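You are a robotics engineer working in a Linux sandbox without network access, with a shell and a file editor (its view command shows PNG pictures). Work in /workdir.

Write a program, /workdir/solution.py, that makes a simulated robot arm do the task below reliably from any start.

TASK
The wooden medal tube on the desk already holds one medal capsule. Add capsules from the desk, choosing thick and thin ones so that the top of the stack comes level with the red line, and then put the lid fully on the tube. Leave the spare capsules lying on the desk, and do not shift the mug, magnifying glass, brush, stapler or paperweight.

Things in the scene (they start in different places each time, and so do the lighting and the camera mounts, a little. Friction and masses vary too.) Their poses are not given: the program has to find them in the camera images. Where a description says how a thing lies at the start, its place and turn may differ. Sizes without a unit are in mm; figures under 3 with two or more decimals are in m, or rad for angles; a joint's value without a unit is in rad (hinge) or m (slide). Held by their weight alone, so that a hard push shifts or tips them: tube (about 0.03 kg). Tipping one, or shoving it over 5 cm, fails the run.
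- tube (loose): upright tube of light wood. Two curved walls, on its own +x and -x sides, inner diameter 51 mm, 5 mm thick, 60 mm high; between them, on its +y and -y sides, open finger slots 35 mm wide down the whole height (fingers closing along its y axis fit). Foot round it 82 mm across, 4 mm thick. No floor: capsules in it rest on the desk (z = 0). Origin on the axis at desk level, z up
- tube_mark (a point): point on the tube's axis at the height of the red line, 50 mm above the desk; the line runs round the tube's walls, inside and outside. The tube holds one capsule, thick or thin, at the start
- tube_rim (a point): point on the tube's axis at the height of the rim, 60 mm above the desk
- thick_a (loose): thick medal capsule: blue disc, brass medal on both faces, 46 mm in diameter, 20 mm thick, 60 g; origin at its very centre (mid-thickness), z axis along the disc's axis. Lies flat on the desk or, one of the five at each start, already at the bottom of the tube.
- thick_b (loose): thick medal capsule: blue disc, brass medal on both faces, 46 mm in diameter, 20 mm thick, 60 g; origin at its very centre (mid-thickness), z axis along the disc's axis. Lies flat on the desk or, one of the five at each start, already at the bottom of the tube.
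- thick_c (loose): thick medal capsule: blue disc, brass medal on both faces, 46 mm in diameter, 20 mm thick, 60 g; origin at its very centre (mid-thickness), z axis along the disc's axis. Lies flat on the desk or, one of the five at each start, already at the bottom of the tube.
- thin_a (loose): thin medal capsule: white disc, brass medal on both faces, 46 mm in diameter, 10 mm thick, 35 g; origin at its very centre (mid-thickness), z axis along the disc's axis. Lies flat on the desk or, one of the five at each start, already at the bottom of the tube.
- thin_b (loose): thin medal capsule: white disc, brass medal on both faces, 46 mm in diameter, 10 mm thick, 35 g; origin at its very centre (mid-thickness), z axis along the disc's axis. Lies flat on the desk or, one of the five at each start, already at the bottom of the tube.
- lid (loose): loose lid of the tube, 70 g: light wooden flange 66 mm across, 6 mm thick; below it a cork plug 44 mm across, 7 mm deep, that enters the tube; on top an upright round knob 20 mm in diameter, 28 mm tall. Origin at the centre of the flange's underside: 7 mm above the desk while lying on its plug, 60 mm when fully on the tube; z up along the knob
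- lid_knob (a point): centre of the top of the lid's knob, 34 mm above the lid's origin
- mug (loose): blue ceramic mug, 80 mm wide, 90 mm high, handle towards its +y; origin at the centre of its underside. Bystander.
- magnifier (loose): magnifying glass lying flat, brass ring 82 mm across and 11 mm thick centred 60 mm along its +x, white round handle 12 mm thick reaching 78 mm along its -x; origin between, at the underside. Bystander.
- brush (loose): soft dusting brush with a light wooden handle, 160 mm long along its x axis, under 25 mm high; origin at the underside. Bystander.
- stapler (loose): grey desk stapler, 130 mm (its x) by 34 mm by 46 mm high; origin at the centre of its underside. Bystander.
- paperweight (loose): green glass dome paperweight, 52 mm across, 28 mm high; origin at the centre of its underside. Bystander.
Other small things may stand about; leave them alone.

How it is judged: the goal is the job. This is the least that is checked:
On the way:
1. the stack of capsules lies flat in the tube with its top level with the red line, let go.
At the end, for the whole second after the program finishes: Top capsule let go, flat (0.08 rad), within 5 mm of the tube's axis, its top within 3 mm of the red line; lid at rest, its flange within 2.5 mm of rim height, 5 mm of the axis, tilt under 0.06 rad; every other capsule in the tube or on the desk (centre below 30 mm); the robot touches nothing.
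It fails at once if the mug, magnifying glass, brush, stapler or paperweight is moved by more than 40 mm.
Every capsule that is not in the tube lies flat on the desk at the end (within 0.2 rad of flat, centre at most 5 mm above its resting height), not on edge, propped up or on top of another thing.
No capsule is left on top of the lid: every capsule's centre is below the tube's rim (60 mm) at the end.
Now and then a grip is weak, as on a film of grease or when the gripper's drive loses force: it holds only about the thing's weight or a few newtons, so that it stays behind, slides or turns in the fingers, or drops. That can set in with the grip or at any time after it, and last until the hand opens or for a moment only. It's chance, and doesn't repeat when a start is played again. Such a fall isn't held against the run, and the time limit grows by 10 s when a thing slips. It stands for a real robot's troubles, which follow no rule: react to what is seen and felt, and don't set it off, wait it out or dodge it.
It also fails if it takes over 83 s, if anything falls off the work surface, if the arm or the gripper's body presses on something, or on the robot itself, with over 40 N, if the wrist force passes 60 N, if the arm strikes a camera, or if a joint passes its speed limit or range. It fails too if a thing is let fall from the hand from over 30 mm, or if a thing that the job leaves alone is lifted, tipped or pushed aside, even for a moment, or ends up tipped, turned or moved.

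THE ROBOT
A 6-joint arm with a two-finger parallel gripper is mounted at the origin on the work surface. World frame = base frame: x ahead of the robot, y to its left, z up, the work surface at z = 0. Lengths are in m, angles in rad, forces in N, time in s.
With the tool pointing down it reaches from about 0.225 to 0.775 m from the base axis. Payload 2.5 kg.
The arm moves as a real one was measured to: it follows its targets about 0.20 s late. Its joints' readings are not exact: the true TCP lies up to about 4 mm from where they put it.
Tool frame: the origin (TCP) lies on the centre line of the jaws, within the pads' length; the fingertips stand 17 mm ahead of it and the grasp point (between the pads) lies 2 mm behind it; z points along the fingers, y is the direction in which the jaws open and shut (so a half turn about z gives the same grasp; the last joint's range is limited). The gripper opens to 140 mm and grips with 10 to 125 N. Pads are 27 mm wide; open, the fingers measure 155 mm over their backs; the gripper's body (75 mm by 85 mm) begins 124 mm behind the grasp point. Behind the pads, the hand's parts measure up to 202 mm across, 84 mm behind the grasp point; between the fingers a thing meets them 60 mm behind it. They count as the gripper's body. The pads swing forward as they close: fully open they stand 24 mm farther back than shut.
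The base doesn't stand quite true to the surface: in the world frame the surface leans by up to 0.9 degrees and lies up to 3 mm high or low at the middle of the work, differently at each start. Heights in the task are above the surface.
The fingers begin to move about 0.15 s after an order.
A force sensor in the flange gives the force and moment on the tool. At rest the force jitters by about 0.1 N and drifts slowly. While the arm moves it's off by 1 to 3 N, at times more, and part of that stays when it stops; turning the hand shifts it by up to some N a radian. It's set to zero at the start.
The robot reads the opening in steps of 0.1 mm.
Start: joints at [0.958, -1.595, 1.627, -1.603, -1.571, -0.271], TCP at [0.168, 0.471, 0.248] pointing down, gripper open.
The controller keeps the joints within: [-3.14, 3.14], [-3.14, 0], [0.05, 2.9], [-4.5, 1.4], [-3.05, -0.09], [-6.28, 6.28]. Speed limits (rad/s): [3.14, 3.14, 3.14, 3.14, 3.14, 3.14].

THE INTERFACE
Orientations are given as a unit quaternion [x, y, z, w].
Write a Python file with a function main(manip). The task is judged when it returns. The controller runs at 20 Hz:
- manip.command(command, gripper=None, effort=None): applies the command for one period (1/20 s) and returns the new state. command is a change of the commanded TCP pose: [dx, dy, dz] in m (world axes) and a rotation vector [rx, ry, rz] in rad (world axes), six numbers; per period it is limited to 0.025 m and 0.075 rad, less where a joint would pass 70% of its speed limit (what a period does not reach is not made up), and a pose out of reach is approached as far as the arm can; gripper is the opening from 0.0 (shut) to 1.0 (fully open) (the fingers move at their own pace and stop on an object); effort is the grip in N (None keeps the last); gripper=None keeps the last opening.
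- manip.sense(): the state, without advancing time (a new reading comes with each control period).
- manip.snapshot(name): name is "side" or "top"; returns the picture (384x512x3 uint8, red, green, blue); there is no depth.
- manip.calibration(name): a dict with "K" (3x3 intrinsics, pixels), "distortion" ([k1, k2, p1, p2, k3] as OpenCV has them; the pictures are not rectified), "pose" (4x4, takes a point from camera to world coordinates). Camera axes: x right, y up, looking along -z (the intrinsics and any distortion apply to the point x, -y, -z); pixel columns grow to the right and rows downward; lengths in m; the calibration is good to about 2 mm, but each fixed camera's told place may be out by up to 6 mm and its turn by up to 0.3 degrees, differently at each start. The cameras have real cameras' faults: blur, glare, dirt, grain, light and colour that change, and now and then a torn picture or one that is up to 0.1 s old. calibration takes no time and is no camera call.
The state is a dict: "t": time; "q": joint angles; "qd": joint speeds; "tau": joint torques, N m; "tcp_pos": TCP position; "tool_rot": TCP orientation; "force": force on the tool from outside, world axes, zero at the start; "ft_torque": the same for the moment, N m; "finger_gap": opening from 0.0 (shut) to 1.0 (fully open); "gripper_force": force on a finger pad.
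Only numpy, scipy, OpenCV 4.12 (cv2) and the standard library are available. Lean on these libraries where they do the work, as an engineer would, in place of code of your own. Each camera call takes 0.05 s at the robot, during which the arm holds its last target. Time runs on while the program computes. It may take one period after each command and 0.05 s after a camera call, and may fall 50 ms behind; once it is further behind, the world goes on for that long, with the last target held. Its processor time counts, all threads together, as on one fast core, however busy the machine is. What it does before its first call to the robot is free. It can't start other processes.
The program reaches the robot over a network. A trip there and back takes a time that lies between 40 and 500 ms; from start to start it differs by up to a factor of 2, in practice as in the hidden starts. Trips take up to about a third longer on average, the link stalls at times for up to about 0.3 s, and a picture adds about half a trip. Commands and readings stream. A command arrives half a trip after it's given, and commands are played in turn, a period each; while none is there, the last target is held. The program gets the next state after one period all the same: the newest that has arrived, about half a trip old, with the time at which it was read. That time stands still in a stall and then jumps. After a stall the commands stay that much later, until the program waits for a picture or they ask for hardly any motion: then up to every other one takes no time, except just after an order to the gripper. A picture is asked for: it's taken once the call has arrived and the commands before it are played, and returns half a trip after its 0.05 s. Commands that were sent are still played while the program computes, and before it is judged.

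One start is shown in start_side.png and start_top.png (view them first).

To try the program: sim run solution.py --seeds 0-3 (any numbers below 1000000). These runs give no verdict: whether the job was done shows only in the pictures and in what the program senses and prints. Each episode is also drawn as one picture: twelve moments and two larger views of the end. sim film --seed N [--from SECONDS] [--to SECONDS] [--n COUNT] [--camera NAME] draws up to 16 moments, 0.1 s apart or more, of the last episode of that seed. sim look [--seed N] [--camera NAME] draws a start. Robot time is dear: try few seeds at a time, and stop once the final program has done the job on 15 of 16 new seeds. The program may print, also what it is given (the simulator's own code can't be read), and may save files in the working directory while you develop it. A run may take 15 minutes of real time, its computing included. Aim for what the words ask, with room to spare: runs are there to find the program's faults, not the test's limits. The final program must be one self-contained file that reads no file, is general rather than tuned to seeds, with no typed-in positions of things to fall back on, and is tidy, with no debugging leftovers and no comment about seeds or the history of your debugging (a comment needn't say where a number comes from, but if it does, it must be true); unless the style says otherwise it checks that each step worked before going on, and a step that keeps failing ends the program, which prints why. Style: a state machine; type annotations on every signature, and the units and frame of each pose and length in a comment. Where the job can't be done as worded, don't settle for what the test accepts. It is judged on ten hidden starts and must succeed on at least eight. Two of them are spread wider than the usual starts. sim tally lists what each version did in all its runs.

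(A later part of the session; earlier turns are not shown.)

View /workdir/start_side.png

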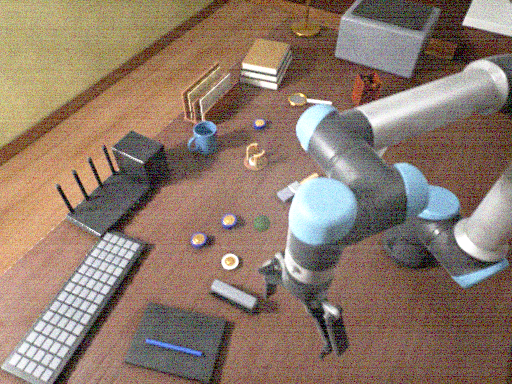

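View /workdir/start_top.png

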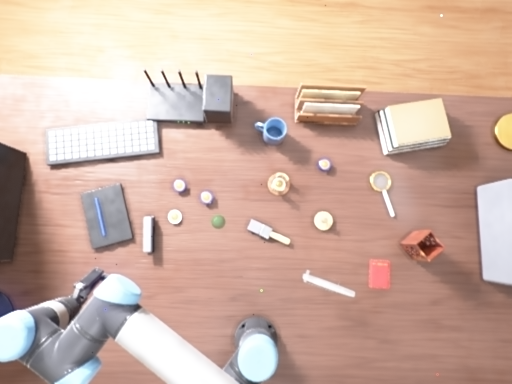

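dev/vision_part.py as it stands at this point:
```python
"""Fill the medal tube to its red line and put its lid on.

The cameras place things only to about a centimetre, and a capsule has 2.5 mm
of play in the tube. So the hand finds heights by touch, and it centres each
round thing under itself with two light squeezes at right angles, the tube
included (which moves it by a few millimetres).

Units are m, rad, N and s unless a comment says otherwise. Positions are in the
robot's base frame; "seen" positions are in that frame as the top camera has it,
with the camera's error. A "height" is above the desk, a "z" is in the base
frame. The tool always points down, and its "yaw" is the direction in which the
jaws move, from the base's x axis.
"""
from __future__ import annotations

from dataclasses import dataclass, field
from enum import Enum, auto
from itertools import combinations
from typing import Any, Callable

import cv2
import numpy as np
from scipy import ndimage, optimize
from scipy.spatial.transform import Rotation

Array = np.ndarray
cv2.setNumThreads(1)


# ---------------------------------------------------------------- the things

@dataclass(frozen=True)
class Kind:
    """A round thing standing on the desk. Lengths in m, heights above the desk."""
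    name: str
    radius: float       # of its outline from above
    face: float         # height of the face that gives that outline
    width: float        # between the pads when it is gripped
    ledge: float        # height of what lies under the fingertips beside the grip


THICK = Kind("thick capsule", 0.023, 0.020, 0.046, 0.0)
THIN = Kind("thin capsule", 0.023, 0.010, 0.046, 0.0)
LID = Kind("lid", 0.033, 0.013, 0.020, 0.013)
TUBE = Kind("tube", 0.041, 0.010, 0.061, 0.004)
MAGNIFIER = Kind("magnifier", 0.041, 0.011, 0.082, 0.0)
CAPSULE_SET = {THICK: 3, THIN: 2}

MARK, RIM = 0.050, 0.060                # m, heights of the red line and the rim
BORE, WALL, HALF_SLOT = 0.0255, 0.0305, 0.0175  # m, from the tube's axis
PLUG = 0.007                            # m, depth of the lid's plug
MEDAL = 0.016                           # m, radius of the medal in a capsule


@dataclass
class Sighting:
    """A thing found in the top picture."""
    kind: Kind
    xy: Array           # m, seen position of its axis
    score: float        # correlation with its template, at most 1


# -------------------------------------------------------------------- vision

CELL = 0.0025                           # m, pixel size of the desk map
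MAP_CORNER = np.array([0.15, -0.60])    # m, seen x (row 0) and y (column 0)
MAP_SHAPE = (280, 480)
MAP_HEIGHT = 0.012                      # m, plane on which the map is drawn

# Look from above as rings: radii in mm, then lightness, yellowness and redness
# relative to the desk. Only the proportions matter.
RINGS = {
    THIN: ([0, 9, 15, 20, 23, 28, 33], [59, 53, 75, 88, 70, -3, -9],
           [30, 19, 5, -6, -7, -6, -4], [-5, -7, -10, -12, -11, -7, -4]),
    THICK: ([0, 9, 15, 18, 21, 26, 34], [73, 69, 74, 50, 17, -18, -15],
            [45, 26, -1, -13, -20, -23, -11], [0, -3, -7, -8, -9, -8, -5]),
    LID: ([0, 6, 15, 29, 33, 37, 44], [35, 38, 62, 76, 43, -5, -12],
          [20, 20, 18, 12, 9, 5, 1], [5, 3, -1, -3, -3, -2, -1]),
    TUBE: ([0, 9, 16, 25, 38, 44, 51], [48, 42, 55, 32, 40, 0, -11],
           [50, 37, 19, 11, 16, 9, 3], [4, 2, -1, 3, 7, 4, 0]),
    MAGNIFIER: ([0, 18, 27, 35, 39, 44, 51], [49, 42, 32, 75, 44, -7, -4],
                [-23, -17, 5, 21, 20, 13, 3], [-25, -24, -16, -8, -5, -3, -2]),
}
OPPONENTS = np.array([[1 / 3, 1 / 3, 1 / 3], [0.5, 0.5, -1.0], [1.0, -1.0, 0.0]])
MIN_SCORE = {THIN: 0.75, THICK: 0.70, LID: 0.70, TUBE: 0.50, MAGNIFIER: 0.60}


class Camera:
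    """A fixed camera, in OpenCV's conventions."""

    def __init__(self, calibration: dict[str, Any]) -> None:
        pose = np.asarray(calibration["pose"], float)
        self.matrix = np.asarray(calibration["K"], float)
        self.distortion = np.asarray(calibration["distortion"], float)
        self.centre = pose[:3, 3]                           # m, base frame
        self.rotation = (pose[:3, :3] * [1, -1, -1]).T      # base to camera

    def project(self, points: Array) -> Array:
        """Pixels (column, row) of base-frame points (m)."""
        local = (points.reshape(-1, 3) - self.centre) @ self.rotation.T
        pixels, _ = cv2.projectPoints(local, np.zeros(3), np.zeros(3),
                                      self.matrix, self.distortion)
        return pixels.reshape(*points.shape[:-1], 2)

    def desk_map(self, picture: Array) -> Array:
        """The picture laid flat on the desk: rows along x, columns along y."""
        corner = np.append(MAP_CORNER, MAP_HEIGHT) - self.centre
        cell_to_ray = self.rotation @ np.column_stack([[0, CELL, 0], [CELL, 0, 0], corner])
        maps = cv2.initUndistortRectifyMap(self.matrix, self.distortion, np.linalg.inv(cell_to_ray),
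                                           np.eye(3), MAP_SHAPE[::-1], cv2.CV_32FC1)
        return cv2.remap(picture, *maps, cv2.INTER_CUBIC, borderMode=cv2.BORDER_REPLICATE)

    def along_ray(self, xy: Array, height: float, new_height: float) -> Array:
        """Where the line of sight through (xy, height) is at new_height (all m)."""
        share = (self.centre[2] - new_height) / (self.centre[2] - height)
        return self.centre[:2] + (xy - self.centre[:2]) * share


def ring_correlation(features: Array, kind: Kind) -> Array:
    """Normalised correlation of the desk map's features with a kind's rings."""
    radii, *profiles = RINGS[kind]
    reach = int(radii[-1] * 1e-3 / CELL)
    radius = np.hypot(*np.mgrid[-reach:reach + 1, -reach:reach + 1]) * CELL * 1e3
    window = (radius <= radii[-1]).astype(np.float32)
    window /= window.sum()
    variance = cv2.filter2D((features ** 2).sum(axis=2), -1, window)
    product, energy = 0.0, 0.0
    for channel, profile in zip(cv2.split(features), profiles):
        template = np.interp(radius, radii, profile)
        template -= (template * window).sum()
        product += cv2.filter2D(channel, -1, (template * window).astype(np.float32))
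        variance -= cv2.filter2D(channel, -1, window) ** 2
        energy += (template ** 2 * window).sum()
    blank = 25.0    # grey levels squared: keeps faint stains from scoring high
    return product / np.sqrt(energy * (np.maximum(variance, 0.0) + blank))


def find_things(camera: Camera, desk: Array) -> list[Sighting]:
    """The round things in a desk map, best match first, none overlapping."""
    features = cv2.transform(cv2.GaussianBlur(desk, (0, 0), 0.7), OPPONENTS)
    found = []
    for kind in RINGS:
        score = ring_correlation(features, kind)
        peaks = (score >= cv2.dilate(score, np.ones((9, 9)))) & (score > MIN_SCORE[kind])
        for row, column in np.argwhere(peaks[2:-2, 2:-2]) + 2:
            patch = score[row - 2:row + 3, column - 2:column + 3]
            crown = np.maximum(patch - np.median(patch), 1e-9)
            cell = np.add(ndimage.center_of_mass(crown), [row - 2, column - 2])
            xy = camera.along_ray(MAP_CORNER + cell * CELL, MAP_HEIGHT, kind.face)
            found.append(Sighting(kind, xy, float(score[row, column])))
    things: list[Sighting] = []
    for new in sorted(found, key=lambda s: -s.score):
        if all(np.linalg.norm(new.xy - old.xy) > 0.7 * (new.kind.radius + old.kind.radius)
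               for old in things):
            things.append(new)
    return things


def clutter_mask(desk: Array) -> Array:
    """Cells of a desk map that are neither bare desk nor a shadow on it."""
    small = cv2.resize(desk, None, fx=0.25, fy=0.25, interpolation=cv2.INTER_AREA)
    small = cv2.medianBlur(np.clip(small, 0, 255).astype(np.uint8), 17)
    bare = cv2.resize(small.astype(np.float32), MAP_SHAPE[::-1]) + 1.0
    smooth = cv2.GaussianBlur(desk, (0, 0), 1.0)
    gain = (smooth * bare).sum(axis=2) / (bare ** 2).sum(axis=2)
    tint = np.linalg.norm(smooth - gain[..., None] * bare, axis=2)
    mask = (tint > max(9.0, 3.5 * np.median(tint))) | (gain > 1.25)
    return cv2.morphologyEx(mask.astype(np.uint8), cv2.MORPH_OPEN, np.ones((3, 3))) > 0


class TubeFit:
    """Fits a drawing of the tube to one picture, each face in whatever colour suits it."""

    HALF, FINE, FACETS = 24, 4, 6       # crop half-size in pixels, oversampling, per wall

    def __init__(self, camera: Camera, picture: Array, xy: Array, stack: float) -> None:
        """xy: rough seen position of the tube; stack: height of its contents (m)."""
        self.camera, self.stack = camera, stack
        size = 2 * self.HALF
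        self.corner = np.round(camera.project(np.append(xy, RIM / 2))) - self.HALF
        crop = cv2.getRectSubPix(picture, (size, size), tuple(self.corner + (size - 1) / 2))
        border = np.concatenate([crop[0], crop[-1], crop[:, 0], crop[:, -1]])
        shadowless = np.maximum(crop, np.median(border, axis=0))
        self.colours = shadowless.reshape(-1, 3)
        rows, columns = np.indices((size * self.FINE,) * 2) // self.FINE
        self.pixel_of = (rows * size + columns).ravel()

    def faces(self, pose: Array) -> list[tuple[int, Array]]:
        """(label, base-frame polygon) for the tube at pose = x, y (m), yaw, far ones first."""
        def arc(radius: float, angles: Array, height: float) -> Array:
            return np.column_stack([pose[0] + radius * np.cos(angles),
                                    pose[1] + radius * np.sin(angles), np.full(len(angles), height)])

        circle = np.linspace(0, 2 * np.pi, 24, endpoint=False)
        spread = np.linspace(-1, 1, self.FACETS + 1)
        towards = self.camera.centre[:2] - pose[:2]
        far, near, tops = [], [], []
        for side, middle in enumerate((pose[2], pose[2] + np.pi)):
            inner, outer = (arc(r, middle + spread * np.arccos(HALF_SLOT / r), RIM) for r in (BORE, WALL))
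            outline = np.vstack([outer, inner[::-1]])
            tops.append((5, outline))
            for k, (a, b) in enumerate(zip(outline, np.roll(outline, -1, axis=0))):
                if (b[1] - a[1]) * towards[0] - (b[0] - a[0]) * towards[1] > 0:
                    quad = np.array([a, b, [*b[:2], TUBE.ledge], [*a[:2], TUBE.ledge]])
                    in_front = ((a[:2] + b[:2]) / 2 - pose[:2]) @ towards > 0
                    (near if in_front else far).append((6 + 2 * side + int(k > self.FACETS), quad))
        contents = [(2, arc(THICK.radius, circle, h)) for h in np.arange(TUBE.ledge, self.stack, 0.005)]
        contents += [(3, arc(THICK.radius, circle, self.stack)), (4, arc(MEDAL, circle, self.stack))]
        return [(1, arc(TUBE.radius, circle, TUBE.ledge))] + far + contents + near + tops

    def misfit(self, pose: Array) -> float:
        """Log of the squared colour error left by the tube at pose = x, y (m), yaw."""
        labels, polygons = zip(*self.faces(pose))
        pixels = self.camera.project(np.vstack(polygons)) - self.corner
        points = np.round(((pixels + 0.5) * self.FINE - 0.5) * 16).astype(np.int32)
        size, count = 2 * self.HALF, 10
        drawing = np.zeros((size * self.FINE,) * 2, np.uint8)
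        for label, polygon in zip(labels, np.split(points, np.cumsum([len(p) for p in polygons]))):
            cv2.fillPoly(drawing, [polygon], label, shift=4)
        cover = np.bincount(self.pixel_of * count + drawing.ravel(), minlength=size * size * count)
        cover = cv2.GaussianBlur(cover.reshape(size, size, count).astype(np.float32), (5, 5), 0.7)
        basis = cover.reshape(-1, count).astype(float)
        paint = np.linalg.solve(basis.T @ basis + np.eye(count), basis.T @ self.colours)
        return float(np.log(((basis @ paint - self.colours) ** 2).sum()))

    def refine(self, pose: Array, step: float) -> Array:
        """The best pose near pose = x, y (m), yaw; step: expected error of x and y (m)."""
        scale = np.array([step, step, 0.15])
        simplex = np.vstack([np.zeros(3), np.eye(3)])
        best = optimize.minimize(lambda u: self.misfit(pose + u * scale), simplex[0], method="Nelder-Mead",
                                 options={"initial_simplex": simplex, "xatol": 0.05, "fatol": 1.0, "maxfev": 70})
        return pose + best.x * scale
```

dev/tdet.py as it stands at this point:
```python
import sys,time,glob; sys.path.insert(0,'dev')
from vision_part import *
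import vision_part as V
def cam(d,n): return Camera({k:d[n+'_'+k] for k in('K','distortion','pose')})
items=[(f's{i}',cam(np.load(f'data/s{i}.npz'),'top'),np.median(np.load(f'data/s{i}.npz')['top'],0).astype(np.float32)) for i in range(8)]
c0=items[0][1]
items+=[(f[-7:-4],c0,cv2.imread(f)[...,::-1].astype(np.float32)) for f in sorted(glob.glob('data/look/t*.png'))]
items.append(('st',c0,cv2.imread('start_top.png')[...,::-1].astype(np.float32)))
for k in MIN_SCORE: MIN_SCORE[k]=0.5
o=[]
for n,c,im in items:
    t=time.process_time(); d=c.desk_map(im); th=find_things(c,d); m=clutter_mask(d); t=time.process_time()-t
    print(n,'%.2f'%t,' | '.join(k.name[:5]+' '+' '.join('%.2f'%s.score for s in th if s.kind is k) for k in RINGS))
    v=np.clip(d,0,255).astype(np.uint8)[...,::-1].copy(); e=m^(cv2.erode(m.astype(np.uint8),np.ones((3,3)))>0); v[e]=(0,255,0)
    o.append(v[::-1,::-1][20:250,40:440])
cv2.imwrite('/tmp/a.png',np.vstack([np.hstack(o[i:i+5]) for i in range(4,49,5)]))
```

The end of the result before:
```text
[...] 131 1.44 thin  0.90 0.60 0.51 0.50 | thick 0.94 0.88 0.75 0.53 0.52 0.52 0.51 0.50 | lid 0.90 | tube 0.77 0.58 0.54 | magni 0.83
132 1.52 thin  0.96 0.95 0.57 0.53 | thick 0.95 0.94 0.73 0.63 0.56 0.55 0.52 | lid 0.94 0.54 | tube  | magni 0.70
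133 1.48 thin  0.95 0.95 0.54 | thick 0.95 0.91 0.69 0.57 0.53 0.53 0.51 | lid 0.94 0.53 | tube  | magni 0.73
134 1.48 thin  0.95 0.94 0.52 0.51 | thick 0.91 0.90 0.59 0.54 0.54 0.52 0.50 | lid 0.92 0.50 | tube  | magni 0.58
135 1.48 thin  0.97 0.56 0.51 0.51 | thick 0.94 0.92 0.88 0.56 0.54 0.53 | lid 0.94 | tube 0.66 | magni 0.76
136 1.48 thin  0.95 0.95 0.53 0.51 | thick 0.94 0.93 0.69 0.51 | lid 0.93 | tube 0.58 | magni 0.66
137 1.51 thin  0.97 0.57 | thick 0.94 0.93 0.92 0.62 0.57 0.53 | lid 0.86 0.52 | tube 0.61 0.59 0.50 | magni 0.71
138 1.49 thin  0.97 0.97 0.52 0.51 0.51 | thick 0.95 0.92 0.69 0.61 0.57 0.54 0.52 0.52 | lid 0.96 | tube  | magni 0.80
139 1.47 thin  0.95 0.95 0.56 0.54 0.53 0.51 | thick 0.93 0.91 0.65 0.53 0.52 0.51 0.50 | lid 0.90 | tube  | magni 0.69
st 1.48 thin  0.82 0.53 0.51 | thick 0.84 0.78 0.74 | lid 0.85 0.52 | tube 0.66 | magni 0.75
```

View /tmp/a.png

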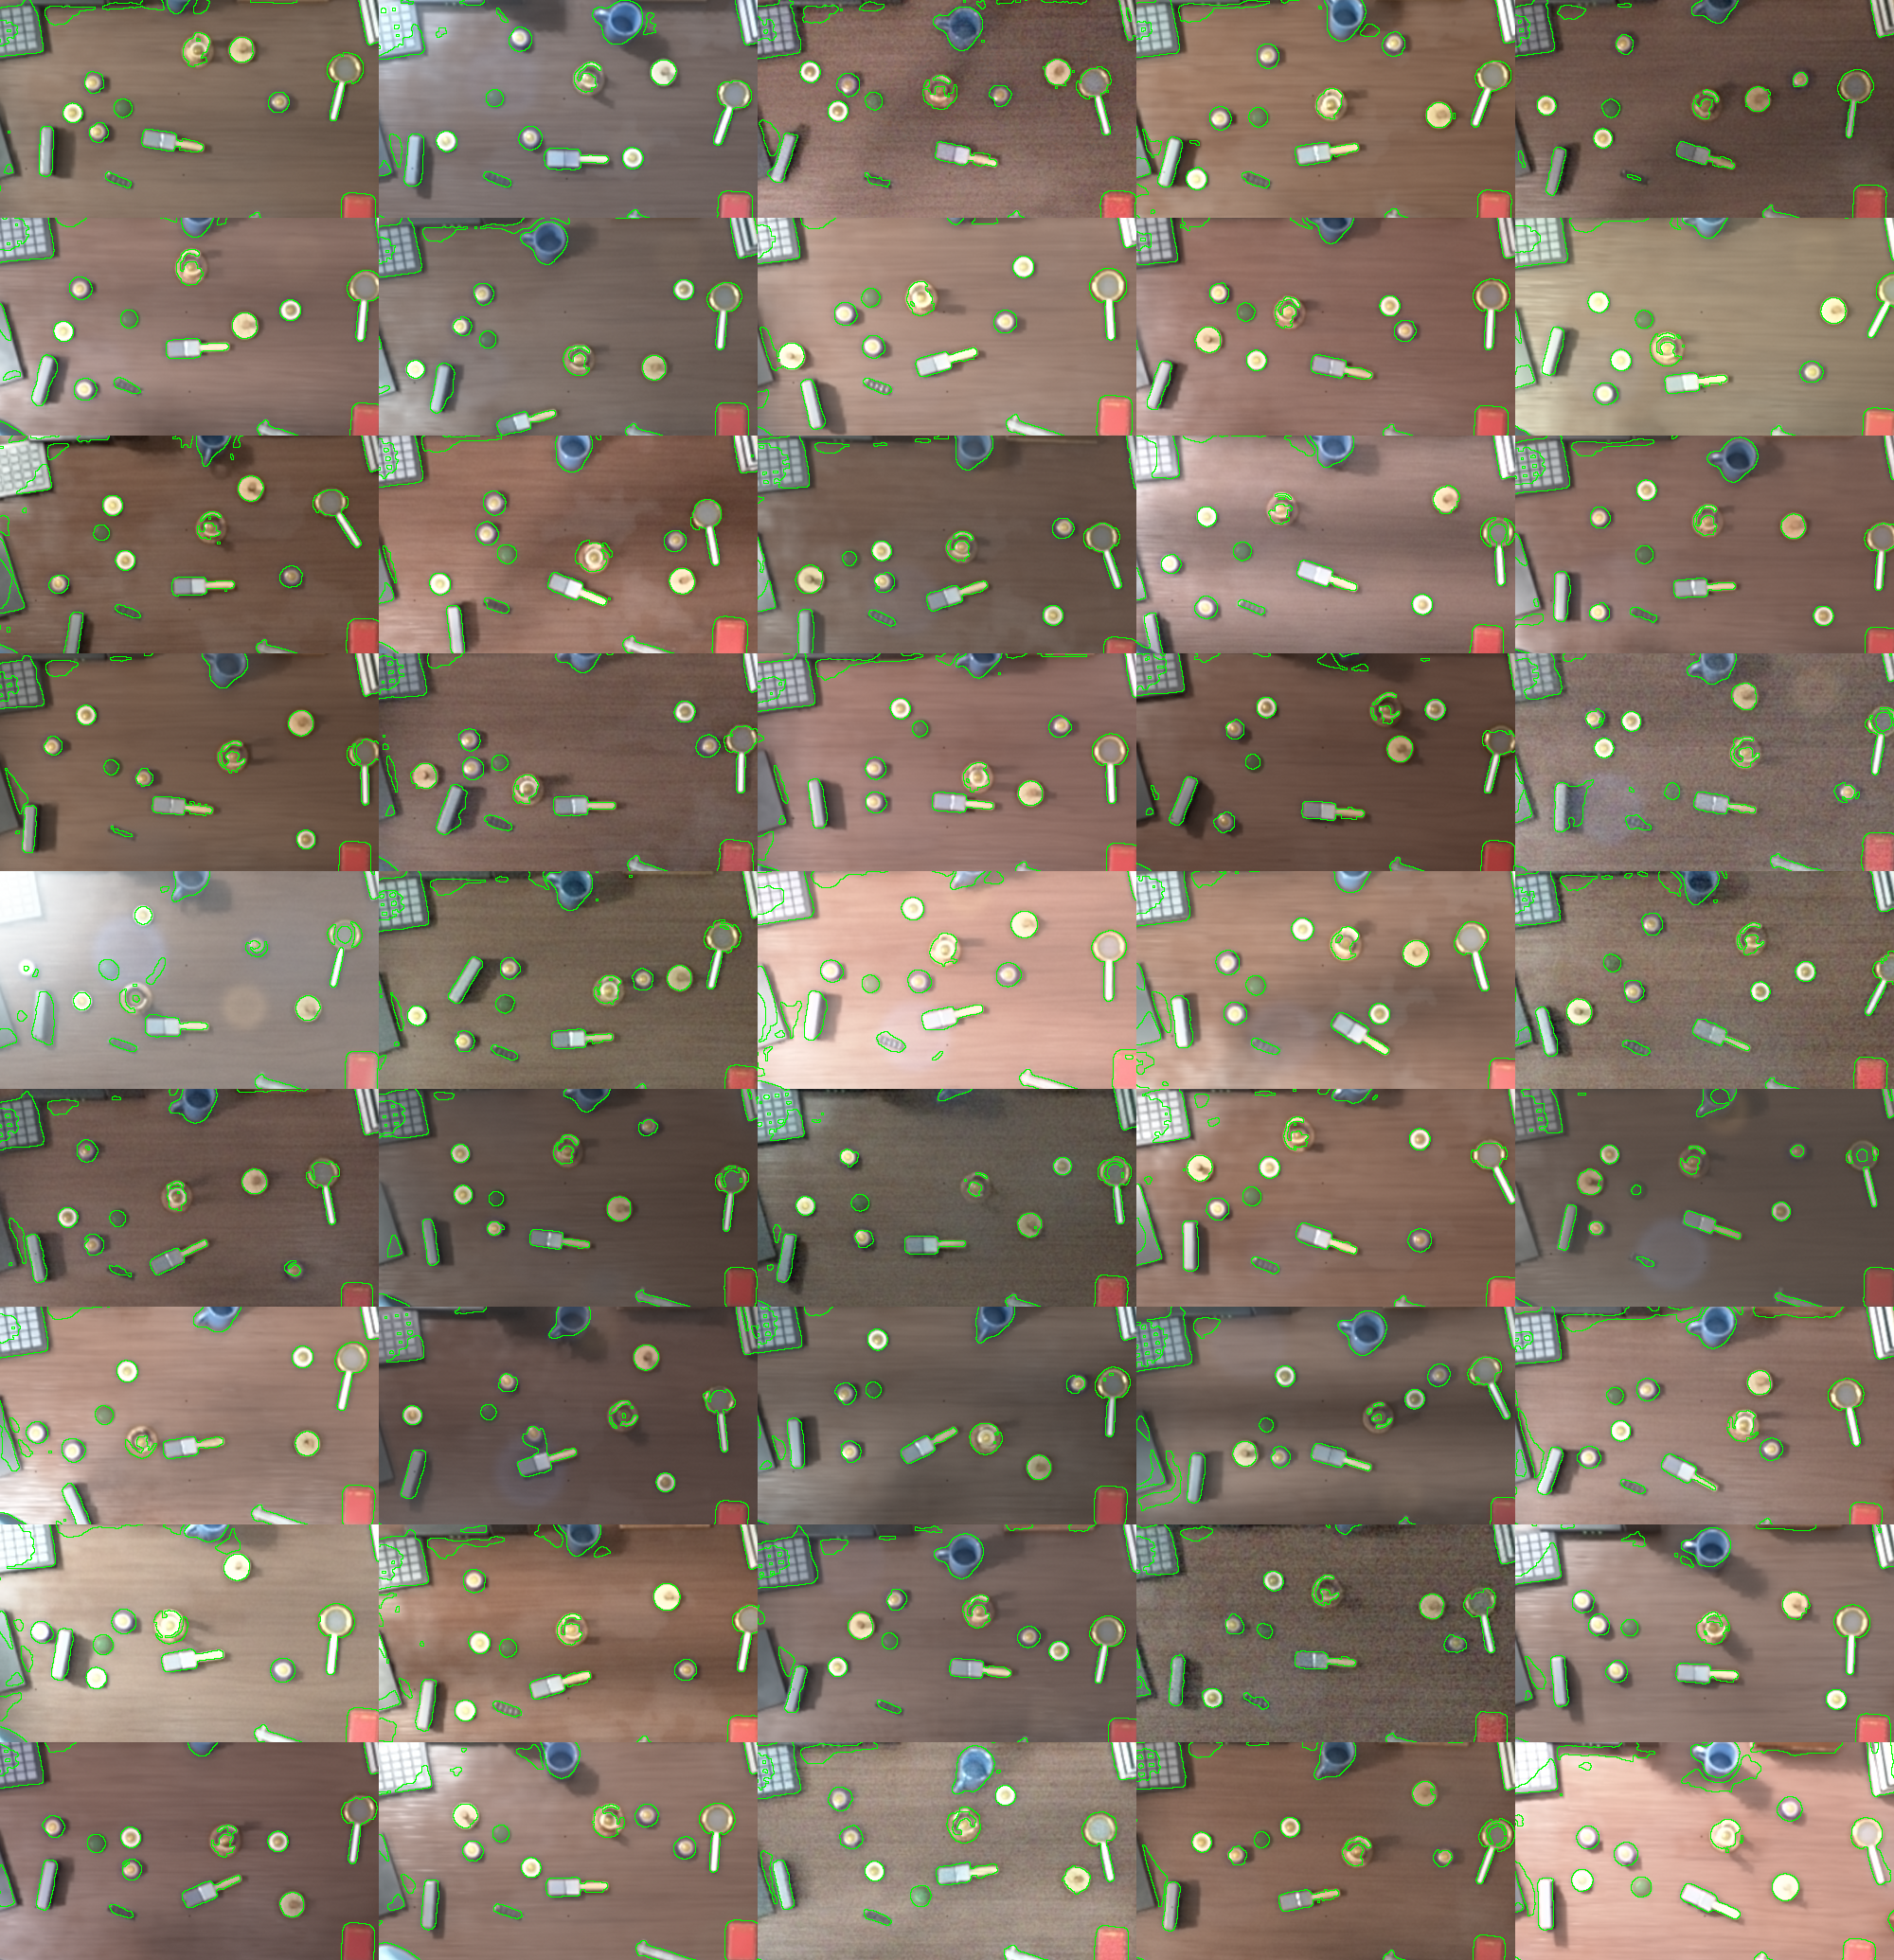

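```bash
cd /workdir; cat > dev/t2.py <<'E'
exec(open('dev/tdet.py').read().split('o=[]')[0])
import cProfile
n,c,im=items[0]; d=c.desk_map(im)
cProfile.run('find_things(c,d);clutter_mask(d);c.desk_map(im)',sort='tottime')
E
python3 dev/t2.py | head -16; python3 -c "
import cv2,numpy as np,time
cv2.setNumThreads(1)
a=np.random.rand(280,480).astype('f');k=np.random.rand(41,41).astype('f')
from scipy import fft,signal
for f in (lambda:cv2.filter2D(a,-1,k),lambda:cv2.matchTemplate(a,k,cv2.TM_CCORR),lambda:signal.fftconvolve(a,k,'same'),lambda:fft.rfft2(a)):
  t=time.process_time();[f() for i in range(10)];print((time.process_time()-t)/10)"
```

```text
         5132 function calls in 1.485 seconds

   Ordered by: internal time

   ncalls  tottime  percall  cumtime  percall filename:lineno(function)
       35    1.419    0.041    1.419    0.041 {filter2D}
      200    0.021    0.000    0.021    0.000 {method 'reduce' of 'numpy.ufunc' objects}
        5    0.012    0.002    1.449    0.290 vision_part.py:119(ring_correlation)
        5    0.006    0.001    0.006    0.001 {dilate}
        1    0.004    0.004    0.004    0.004 {remap}
        5    0.004    0.001    0.004    0.001 {split}
        2    0.002    0.001    0.002    0.001 {GaussianBlur}
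        1    0.002    0.002    1.466    1.466 vision_part.py:138(find_things)
        1    0.002    0.002    0.014    0.014 vision_part.py:159(clutter_mask)
        2    0.002    0.001    0.002    0.001 {resize}
        5    0.001    0.000    0.001    0.000 {method 'nonzero' of 'numpy.ndarray' objects}
0.0408266083
0.0023283045999999974
0.0033939638999999967
0.0006919583999999812
Exception ignored on flushing sys.stdout:
BrokenPipeError: [Errno 32] Broken pipe
```

```bash
cd /workdir; python3 - <<'E'
s=open('dev/vision_part.py').read()
s=s.replace('''def ring_correlation(''','''def correlate(image: Array, kernel: Array) -> Array:
    """Correlation with a square kernel of odd size, the size of the image."""
    padded = cv2.copyMakeBorder(image, *[len(kernel) // 2] * 4, cv2.BORDER_REPLICATE)
    return cv2.matchTemplate(padded, kernel.astype(np.float32), cv2.TM_CCORR)


def ring_correlation(''')
s=s.replace("cv2.filter2D((features ** 2).sum(axis=2), -1, window)","correlate((features ** 2).sum(axis=2), window)").replace("cv2.filter2D(channel, -1, (template * window).astype(np.float32))","correlate(channel, template * window)").replace("cv2.filter2D(channel, -1, window)","correlate(channel, window)")
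open('dev/vision_part.py','w').write(s)
E
cat > dev/t3.py <<'E'
exec(open('dev/tdet.py').read().split('o=[]')[0])
import pickle
np.set_printoptions(precision=0,suppress=True,linewidth=220)
def feat(desk):
    small = cv2.resize(desk, None, fx=0.25, fy=0.25, interpolation=cv2.INTER_AREA)
    small = cv2.medianBlur(np.clip(small, 0, 255).astype(np.uint8), 17)
    bare = cv2.resize(small.astype(np.float32), MAP_SHAPE[::-1]) + 1.0
    smooth = cv2.GaussianBlur(desk, (0, 0), 0.7)
    gain = (smooth * bare).sum(axis=2) / (bare ** 2).sum(axis=2)
    return cv2.transform(smooth+np.maximum(1-gain,0)[...,None]*bare-bare,OPPONENTS)
rs=np.arange(0,56,3)*1e-3; a=np.linspace(0,6.28,40)
P={};o=[];GT=[]
for n,c,im in items:
    d=c.desk_map(im); th=find_things(c,d); F=feat(d)
    good=[s for s in th if s.kind is LID][:1]+[s for s in th if s.kind is MAGNIFIER][:1]
    sc=ring_correlation(F,TUBE)
    X,Y=np.meshgrid(MAP_CORNER[0]+np.arange(280)*CELL,MAP_CORNER[1]+np.arange(480)*CELL,indexing='ij')
    sc[(abs(Y)>.2)|(X>.72)|(X<.35)]=0
    for s in good+[s for s in th if s.score>.84]: sc[np.hypot(X-s.xy[0],Y-s.xy[1])<.05]=0
    r,k=np.unravel_index(sc.argmax(),sc.shape); t=Sighting(TUBE,np.array([X[r,k],Y[r,k]]),sc.max())
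    caps=[s for s in th if s.kind in(THIN,THICK) and np.linalg.norm(s.xy-t.xy)>.05][:4]
    GT.append(good+caps+[t])
    o.append(cv2.resize(np.clip(d[r-22:r+23,k-22:k+23,::-1],0,255).astype(np.uint8),None,fx=3,fy=3))
    for s in GT[-1]:
        cc=(c.along_ray(s.xy,s.kind.face,MAP_HEIGHT)-MAP_CORNER)/CELL
        p=cv2.remap(F,(cc[1]+rs[:,None]*np.cos(a)/CELL).astype('f'),(cc[0]+rs[:,None]*np.sin(a)/CELL).astype('f'),1).mean(1).T
        key=s.kind.name+(str(sum(q.kind is THIN for q in caps)) if s is t else '')+('W' if n in('st','118','131') else '')
        P.setdefault(key,[]).append(p/np.sqrt((p**2).mean()*3)*50)
print(rs*1e3)
for k in sorted(P): print(k,len(P[k])); print(np.mean(P[k],0))
cv2.imwrite('/tmp/a.png',np.vstack([np.hstack(o[i:i+7]) for i in range(0,49,7)]))
pickle.dump([[(s.kind.name,s.xy) for s in g] for g in GT],open('data/gt.pk','wb'))
E
python3 dev/t3.py
```

View /tmp/a.png

```text
[ 0.  3.  6.  9. 12. 15. 18. 21. 24. 27. 30. 33. 36. 39. 42. 45. 48. 51. 54.]
lid 46
[[33. 33. 36. 45. 55. 64. 69. 74. 77. 78. 66. 35.  6. -0. -0. -0.  0.  0.  1.]
 [24. 24. 24. 24. 23. 23. 22. 21. 19. 17. 14. 11.  8.  7.  5.  2.  1.  0.  0.]
 [ 7.  7.  6.  4.  3.  1. -0. -1. -2. -2. -2. -2. -1.  1.  1.  1.  1.  0.  0.]]
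lidW 3
[[ 41.  42.  45.  51.  57.  61.  63.  64.  65.  67.  63.  41.  10.   0.  -0.   0.   0.   1.   1.]
 [  6.   5.   3.   1.  -2.  -4.  -6.  -8.  -8.  -9.  -8.  -4.  -0.   3.   3.   2.   1.   1.   1.]
 [-18. -18. -20. -22. -25. -26. -28. -29. -29. -30. -26. -18. -10.  -4.  -1.  -0.  -0.   0.   0.]]
magnifier 46
[[ 50.  50.  50.  49.  47.  45.  42.  38.  33.  34.  51.  74.  73.  42.  13.   8.   8.   8.   8.]
 [-23. -23. -23. -22. -22. -20. -16. -10.  -2.   7.  16.  21.  23.  21.  18.  14.   9.   4.   1.]
 [-24. -24. -25. -25. -25. -24. -23. -21. -18. -15. -11.  -8.  -6.  -4.  -2.   1.   0.  -0.  -1.]]
magnifierW 3
[[ 51.  51.  51.  50.  47.  44.  41.  36.  32.  34.  48.  62.  60.  36.  11.   5.   5.   5.   5.]
 [-28. -28. -28. -28. -28. -26. -22. -17.  -9.  -1.   6.  10.  12.  13.  12.  10.   6.   2.  -0.]
 [-29. -29. -29. -29. -30. -29. -29. -28. -26. -24. -23. -22. -20. -15.  -9.  -5.  -3.  -3.  -3.]]
thick capsule 104
[[ 82.  80.  75.  74.  78.  74.  48.  16.   2.   1.   1.   0.   0.   1.   1.   1.   1.   1.   2.]
 [ 45.  43.  37.  27.  15.   2.  -9. -17. -18. -15. -12.  -8.  -4.  -2.  -0.   0.   1.   1.   1.]
 [ -2.  -2.  -3.  -4.  -6.  -7.  -8.  -9.  -7.  -4.  -3.  -2.  -1.  -0.   0.   0.   0.   0.   0.]]
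thick capsuleW 9
[[ 65.  64.  63.  64.  69.  71.  54.  21.   3.   1.   1.   1.   1.   1.   1.   1.   1.   1.   2.]
 [ 14.  12.   6.  -3. -14. -26. -34. -38. -34. -27. -19. -12.  -6.  -2.  -0.   1.   1.   1.   1.]
 [-37. -37. -36. -34. -34. -33. -28. -22. -14.  -8.  -4.  -2.  -0.   1.   1.   1.   1.   1.   1.]]
thin capsule 80
[[ 59.  58.  54.  53.  63.  80.  93.  86.  52.  12.   1.   0.   0.   0.   1.   1.   1.   1.   1.]
 [ 34.  32.  29.  23.  15.   7.  -0.  -5.  -6.  -5.  -3.  -2.  -1.  -0.   0.   0.   1.   1.   1.]
 [ -3.  -3.  -4.  -6.  -8. -10. -12. -12. -10.  -7.  -4.  -2.  -1.  -0.   0.   0.   1.   1.   1.]]
thin capsuleW 3
[[ 51.  51.  50.  51.  57.  64.  68.  69.  54.  17.   1.   0.   1.   1.   2.   3.   3.   3.   3.]
 [  8.   6.   2.  -4. -11. -19. -26. -29. -26. -17.  -9.  -5.  -3.  -1.  -0.   0.   1.   1.   1.]
 [-34. -34. -34. -35. -35. -37. -39. -38. -31. -19.  -8.  -4.  -2.  -0.   0.   0.   1.   1.   1.]]
tube1 12
[[ 49.  48.  43.  41.  51.  69.  82.  74.  54.  40.  37.  37.  34.  23.   9.   1.   0.   0.   0.]
 [ 35.  33.  30.  24.  18.  13.   8.   7.   8.  10.  12.  13.  12.  11.   9.   7.   5.   3.   2.]
 [ -4.  -5.  -6.  -7.  -9. -10. -11.  -9.  -5.  -1.   2.   3.   4.   4.   4.   4.   3.   2.   1.]]
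tube1W 3
[[ 47.  47.  42.  40.  48.  62.  71.  70.  57.  41.  33.  34.  34.  25.   8.   0.  -0.  -0.  -0.]
 [ 26.  24.  19.  13.   4.  -5. -11. -13.  -8.  -2.   3.   6.   7.   8.   8.   9.   7.   5.   3.]
 [-27. -28. -28. -29. -31. -34. -38. -37. -29. -21. -16. -13. -11.  -7.  -2.   2.   3.   3.   2.]]
tube2 34
[[75. 71. 62. 55. 55. 52. 43. 35. 32. 33. 36. 39. 39. 29. 13.  3.  0.  0.  1.]
 [48. 46. 41. 34. 26. 17. 11.  9.  9. 10. 12. 14. 14. 13. 11.  9.  6.  4.  2.]
 [ 3.  3.  2.  1.  0. -0. -0.  1.  3.  5.  6.  6.  6.  5.  5.  4.  4.  2.  1.]]
```

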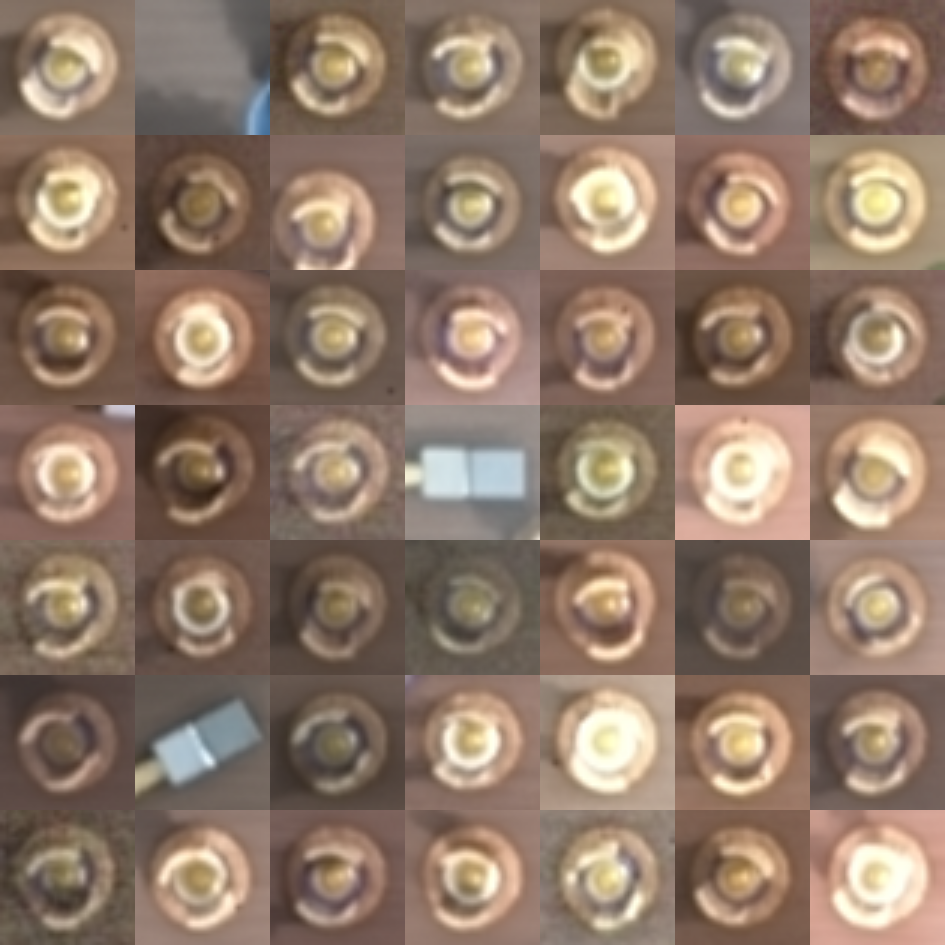

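```bash
cd /workdir; python3 - <<'E'
s=open('dev/vision_part.py').read()
a=s.index('# Look from above as rings'); b=s.index('class Camera')
s=s[:a]+'''# How things look from above, as rings: radii in mm, then lightness and
# yellowness relative to the desk. Only the proportions matter. Capsules have a
# second look for pictures so bright that the brass is washed out.
LOOKS = [
    (THIN, [0, 9, 18, 21, 24, 28, 36], [59, 53, 93, 86, 52, 3, 0], [34, 23, 0, -5, -6, -4, 0]),
    (THIN, [0, 9, 18, 21, 24, 28, 36], [51, 51, 68, 69, 54, 8, 0], [8, -4, -26, -29, -26, -14, -3]),
    (THICK, [0, 9, 15, 18, 22, 27, 36], [82, 74, 74, 48, 8, 1, 0], [45, 27, 2, -9, -18, -15, -4]),
    (THICK, [0, 9, 15, 18, 22, 27, 36], [65, 64, 71, 54, 14, 1, 0], [14, -3, -26, -34, -37, -27, -6]),
    (LID, [0, 6, 15, 28, 33, 37, 46], [36, 38, 64, 77, 38, 2, 0], [22, 22, 20, 14, 10, 7, 2]),
]
OPPONENTS = np.array([[1 / 3, 1 / 3, 1 / 3], [0.5, 0.5, -1.0]])
MIN_LIKENESS = 0.75                     # correlation with a look
MIN_ROUNDNESS = 0.40                    # share of the foot's edge that must show


'''+s[b:]
a=s.index('def ring_correlation('); b=s.index('class TubeFit')
s=s[:a]+'''def peak_cells(score: Array, least: float) -> list[tuple[Array, float]]:
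    """Local maxima above least, as (seen position in m on the map's plane, score)."""
    peaks = (score >= cv2.dilate(score, np.ones((9, 9)))) & (score > least)
    found = []
    for row, column in np.argwhere(peaks[2:-2, 2:-2]) + 2:
        patch = score[row - 2:row + 3, column - 2:column + 3]
        crown = np.maximum(patch - np.median(patch), 1e-9)
        cell = np.add(ndimage.center_of_mass(crown), [row - 2, column - 2])
        found.append((MAP_CORNER + cell * CELL, float(score[row, column])))
    return found


class DeskView:
    """A top picture, laid flat and compared with the bare desk."""

    def __init__(self, camera: Camera, picture: Array) -> None:
        self.camera = camera
        desk = camera.desk_map(picture)
        small = cv2.resize(desk, None, fx=0.25, fy=0.25, interpolation=cv2.INTER_AREA)
        small = cv2.medianBlur(np.clip(small, 0, 255).astype(np.uint8), 17)
        bare = cv2.resize(small.astype(np.float32), MAP_SHAPE[::-1]) + 1.0
        smooth = cv2.GaussianBlur(desk, (0, 0), 0.9)
        gain = ((smooth * bare).sum(axis=2) / (bare ** 2).sum(axis=2))[..., None]
        # A shadow only scales the desk's colour down, so it drops out of both of these.
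        self.features = cv2.transform(smooth - np.minimum(gain, 1.0) * bare, OPPONENTS)
        tint = np.linalg.norm(smooth - gain * bare, axis=2)
        clutter = (tint > max(9.0, 3.5 * np.median(tint))) | (gain[..., 0] > 1.25)
        self.clutter = ndimage.binary_opening(clutter, np.ones((3, 3)))
        self.colours = cv2.transform(smooth, OPPONENTS)

    def likeness(self, radii: list[int], profiles: list[list[int]]) -> Array:
        """Normalised correlation of each cell's surroundings with one of LOOKS."""
        reach = int(radii[-1] * 1e-3 / CELL)
        radius = np.hypot(*np.mgrid[-reach:reach + 1, -reach:reach + 1]) * CELL * 1e3
        window = (radius <= radii[-1]) / np.count_nonzero(radius <= radii[-1])
        variance = correlate((self.features ** 2).sum(axis=2), window)
        product, energy = 0.0, 0.0
        for channel, profile in zip(cv2.split(self.features), profiles):
            template = np.interp(radius, radii, profile)
            template -= (template * window).sum()
            product += correlate(channel, template * window)
            variance -= correlate(channel, window) ** 2
            energy += float((template ** 2 * window).sum())
        blank = 16.0    # grey levels squared: keeps faint stains from scoring high
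        return product / np.sqrt(energy * (np.maximum(variance, 0.0) + blank))

    def find_pieces(self) -> list[Sighting]:
        """Capsules and lid, best match first, none overlapping another."""
        found = [Sighting(kind, self.camera.along_ray(xy, MAP_HEIGHT, kind.face), score)
                 for kind, radii, *profiles in LOOKS
                 for xy, score in peak_cells(self.likeness(radii, profiles), MIN_LIKENESS)]
        pieces: list[Sighting] = []
        for new in sorted(found, key=lambda s: -s.score):
            if all(np.linalg.norm(new.xy - old.xy) > 0.03 for old in pieces):
                pieces.append(new)
        return pieces

    def find_tubes(self) -> list[Sighting]:
        """Bright circles the size of the tube's foot with brass in the middle, best first."""
        shade = self.colours.sum(axis=2)
        slope = [cv2.Sobel(shade, -1, *order, scale=1 / 8) for order in ((0, 1), (1, 0))]
        steepness = np.hypot(*slope) + 2.0
        offset = np.mgrid[-20:21, -20:21] * CELL
        radius = np.maximum(np.hypot(*offset), CELL)
        ring = np.exp(-0.5 * ((radius - TUBE.radius) / 0.0015) ** 2)
        roundness = sum(correlate(s / steepness, -o / radius * ring / ring.sum())
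                        for s, o in zip(slope, offset))
        # The magnifier and the mug are as wide, but bluer than the desk in the middle.
        roundness[cv2.blur(self.features[..., 1], (7, 7)) < 0] = 0.0
        found = [Sighting(TUBE, self.camera.along_ray(xy, MAP_HEIGHT, TUBE.ledge), score)
                 for xy, score in peak_cells(roundness, MIN_ROUNDNESS)]
        return sorted(found, key=lambda s: -s.score)


'''+s[b:]
s=s.replace('MAGNIFIER = Kind("magnifier", 0.041, 0.011, 0.082, 0.0)\n','')
open('dev/vision_part.py','w').write(s)
t=open('dev/tdet.py').read().split('for k in MIN_SCORE')[0]
open('dev/load.py','w').write(t)
E
cat > dev/tdet.py <<'E'
exec(open('dev/load.py').read())
V.MIN_LIKENESS=0.62; V.MIN_ROUNDNESS=0.25
o=[]
for n,c,im in items:
    t=time.process_time(); v=DeskView(c,im); th=v.find_pieces(); tu=v.find_tubes(); t=time.process_time()-t
    ins=[s for s in th if np.linalg.norm(s.xy-tu[0].xy)<.045]; th=[s for s in th if np.linalg.norm(s.xy-tu[0].xy)>=.045]
    print(n,'%.2f'%t,' | '.join(k.name[:5]+' '+' '.join('%.2f'%s.score for s in th if s.kind is k) for k in (THIN,THICK,LID)),'| tube',['%.2f'%s.score for s in tu[:3]],[s.kind.name[:5]+'%.2f'%s.score for s in ins])
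    r,k=((tu[0].xy-MAP_CORNER)/CELL).round().astype(int); d=c.desk_map(im)
    o.append(cv2.resize(np.clip(d[r-22:r+23,k-22:k+23,::-1],0,255).astype(np.uint8),None,fx=3,fy=3))
cv2.imwrite('/tmp/a.png',np.vstack([np.hstack(o[i:i+7]) for i in range(0,49,7)]))
E
python3 dev/tdet.py
```

View /tmp/a.png

```text
s0 0.10 thin  0.98 0.97 | thick 0.97 0.96 0.62 | lid 0.95 0.63 | tube ['0.84', '0.67', '0.57'] ['thin 0.65']
s1 0.12 thin  0.98 0.98 0.63 | thick 0.96 0.95 0.69 0.67 | lid 0.95 | tube ['0.79', '0.65', '0.57'] []
s2 0.09 thin  0.98 0.98 | thick 0.95 0.94 | lid 0.86 0.62 | tube ['0.85', '0.67', '0.59'] ['thin 0.67']
s3 0.09 thin  0.98 0.95 | thick 0.95 0.93 0.65 | lid 0.84 | tube ['0.75', '0.61', '0.60'] ['thick0.70']
s4 0.09 thin  0.98 | thick 0.95 0.94 0.94 0.65 0.63 | lid 0.92 | tube ['0.71', '0.64', '0.56'] ['thick0.66']
s5 0.09 thin  0.98 0.97 0.63 | thick 0.97 0.96 0.72 0.68 | lid 0.95 | tube ['0.77', '0.64', '0.60'] ['thick0.70']
s6 0.10 thin  0.95 0.94 | thick 0.93 0.88 0.73 | lid 0.97 | tube ['0.85', '0.63', '0.60'] []
s7 0.10 thin  0.97 | thick 0.96 0.96 0.95 | lid 0.96 | tube ['0.86', '0.66', '0.57'] ['lid0.69']
100 0.10 thin  0.97 0.97 | thick 0.95 0.95 0.72 | lid 0.93 | tube ['0.81', '0.63', '0.59'] ['thick0.67']
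101 0.09 thin  0.97 0.96 | thick 0.98 0.96 0.70 | lid 0.96 | tube ['0.73', '0.64', '0.59'] ['thick0.63']
102 0.09 thin  0.97 0.94 | thick 0.98 0.97 0.78 | lid 0.94 | tube ['0.83', '0.65', '0.58'] ['thin 0.62']
103 0.09 thin  0.97 | thick 0.97 0.96 0.95 0.68 | lid 0.93 | tube ['0.85', '0.62', '0.62'] ['lid0.70']
104 0.09 thin  0.98 0.98 | thick 0.98 0.97 0.63 | lid 0.94 | tube ['0.84', '0.66', '0.58'] ['thin 0.64']
105 0.09 thin  0.97 0.96 | thick 0.96 0.96 0.70 | lid 0.96 | tube ['0.87', '0.66', '0.57'] ['thin 0.65']
106 0.09 thin  0.98 0.97 0.67 | thick 0.97 0.93 0.72 0.71 0.68 | lid 0.94 0.66 | tube ['0.82', '0.64', '0.58'] ['thick0.66']
107 0.10 thin  0.98 | thick 0.96 0.96 0.96 0.73 | lid 0.97 0.63 0.62 | tube ['0.89', '0.62', '0.61'] ['lid0.79']
108 0.09 thin  0.97 0.97 | thick 0.97 0.97 0.73 0.67 | lid 0.91 | tube ['0.82', '0.60', '0.55'] ['thick0.77']
109 0.10 thin  0.98 0.98 | thick 0.97 0.95 0.66 | lid 0.95 | tube ['0.75', '0.65', '0.62'] ['thick0.77']
110 0.09 thin  0.98 0.98 | thick 0.98 0.98 0.66 | lid 0.94 | tube ['0.80', '0.65', '0.60'] ['thick0.69']
111 0.09 thin  0.96 0.95 | thick 0.95 0.93 | lid 0.95 | tube ['0.84', '0.63', '0.49'] ['thin 0.66']
112 0.09 thin  0.95 | thick 0.95 0.92 0.91 0.70 | lid 0.92 0.62 | tube ['0.84', '0.59', '0.58'] ['lid0.69']
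113 0.10 thin  0.97 | thick 0.94 0.94 0.94 0.63 | lid 0.93 | tube ['0.87', '0.63', '0.58'] ['lid0.76']
114 0.09 thin  0.96 0.93 | thick 0.90 0.89 0.74 | lid 0.93 | tube ['0.63', '0.63', '0.57'] []
115 0.09 thin  0.98 0.98 | thick 0.97 0.95 0.63 | lid 0.92 0.64 | tube ['0.82', '0.65', '0.64'] ['thick0.62']
116 0.09 thin  0.98 0.96 | thick 0.91 0.90 0.66 | lid 0.93 | tube ['0.82', '0.61', '0.55'] []
117 0.09 thin  0.97 | thick 0.97 0.96 0.95 0.78 | lid 0.95 | tube ['0.85', '0.67', '0.47'] ['thin 0.77']
118 0.09 thin  0.96 | thick 0.93 0.92 0.87 | lid 0.89 | tube ['0.82', '0.58', '0.51'] []
119 0.10 thin  0.97 0.97 | thick 0.97 0.96 0.71 0.62 | lid 0.97 0.63 | tube ['0.84', '0.59', '0.57'] ['thick0.63']
120 0.10 thin  0.97 0.95 0.73 | thick 0.95 0.91 0.67 | lid 0.95 | tube ['0.72', '0.64', '0.59'] ['thick0.67']
121 0.10 thin  0.95 | thick 0.92 0.90 0.87 | lid 0.94 | tube ['0.81', '0.59', '0.53'] ['thin 0.71']
122 0.09 thin  0.96 0.96 | thick 0.96 0.92 0.73 | lid 0.93 | tube ['0.74', '0.60', '0.45'] ['thick0.72']
123 0.09 thin  0.96 0.95 0.62 | thick 0.98 0.96 0.74 | lid 0.92 0.64 | tube ['0.68', '0.63', '0.59'] ['thick0.77']
124 0.10 thin  0.98 0.96 | thick 0.98 0.92 0.76 0.72 | lid 0.90 0.64 | tube ['0.69', '0.63', '0.62'] []
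125 0.09 thin  0.96 0.95 | thick 0.95 0.93 0.71 | lid 0.87 0.63 | tube ['0.71', '0.60', '0.45'] ['thick0.71']
126 0.09 thin  0.97 0.96 | thick 0.95 0.95 0.76 | lid 0.95 | tube ['0.80', '0.62', '0.59'] ['thick0.68']
127 0.09 thin  0.98 0.95 0.67 | thick 0.97 0.93 0.74 | lid 0.94 | tube ['0.83', '0.63', '0.47'] []
128 0.09 thin  0.97 | thick 0.96 0.96 0.90 0.75 | lid 0.94 | tube ['0.87', '0.63', '0.55'] ['thin 0.78']
129 0.09 thin  0.94 0.93 | thick 0.94 0.89 0.65 | lid 0.90 | tube ['0.80', '0.57', '0.48'] []
130 0.09 thin  0.98 | thick 0.96 0.95 0.95 0.78 | lid 0.93 | tube ['0.85', '0.68', '0.55'] ['thin 0.72']
131 0.10 thin  0.96 | thick 0.96 0.96 0.92 0.65 | lid 0.91 | tube ['0.88', '0.70', '0.58'] ['lid0.78']
132 0.10 thin  0.97 0.97 0.69 | thick 0.97 0.95 0.70 | lid 0.95 | tube ['0.87', '0.66', '0.58'] ['thick0.70']
133 0.09 thin  0.97 0.97 | thick 0.96 0.94 0.65 | lid 0.95 | tube ['0.82', '0.62', '0.45'] ['thick0.72']
134 0.09 thin  0.97 0.96 | thick 0.94 0.91 0.63 | lid 0.94 | tube ['0.73', '0.64', '0.57'] []
135 0.09 thin  0.98 | thick 0.98 0.96 0.96 0.63 | lid 0.95 | tube ['0.87', '0.65', '0.57'] []
136 0.09 thin  0.97 0.96 | thick 0.96 0.96 0.77 | lid 0.94 | tube ['0.81', '0.59', '0.51'] []
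137 0.10 thin  0.98 | thick 0.98 0.94 0.94 0.68 0.63 | lid 0.89 | tube ['0.80', '0.65', '0.61'] []
138 0.10 thin  0.98 0.97 | thick 0.95 0.92 0.68 0.62 | lid 0.96 | tube ['0.85', '0.61', '0.55'] ['thin 0.72']
139 0.09 thin  0.97 0.97 | thick 0.95 0.95 | lid 0.92 | tube ['0.84', '0.65', '0.41'] ['thick0.67']
st 0.09 thin  0.96 | thick 0.94 0.94 0.92 | lid 0.86 | tube ['0.83', '0.53', '0.50'] ['thin 0.64']
```

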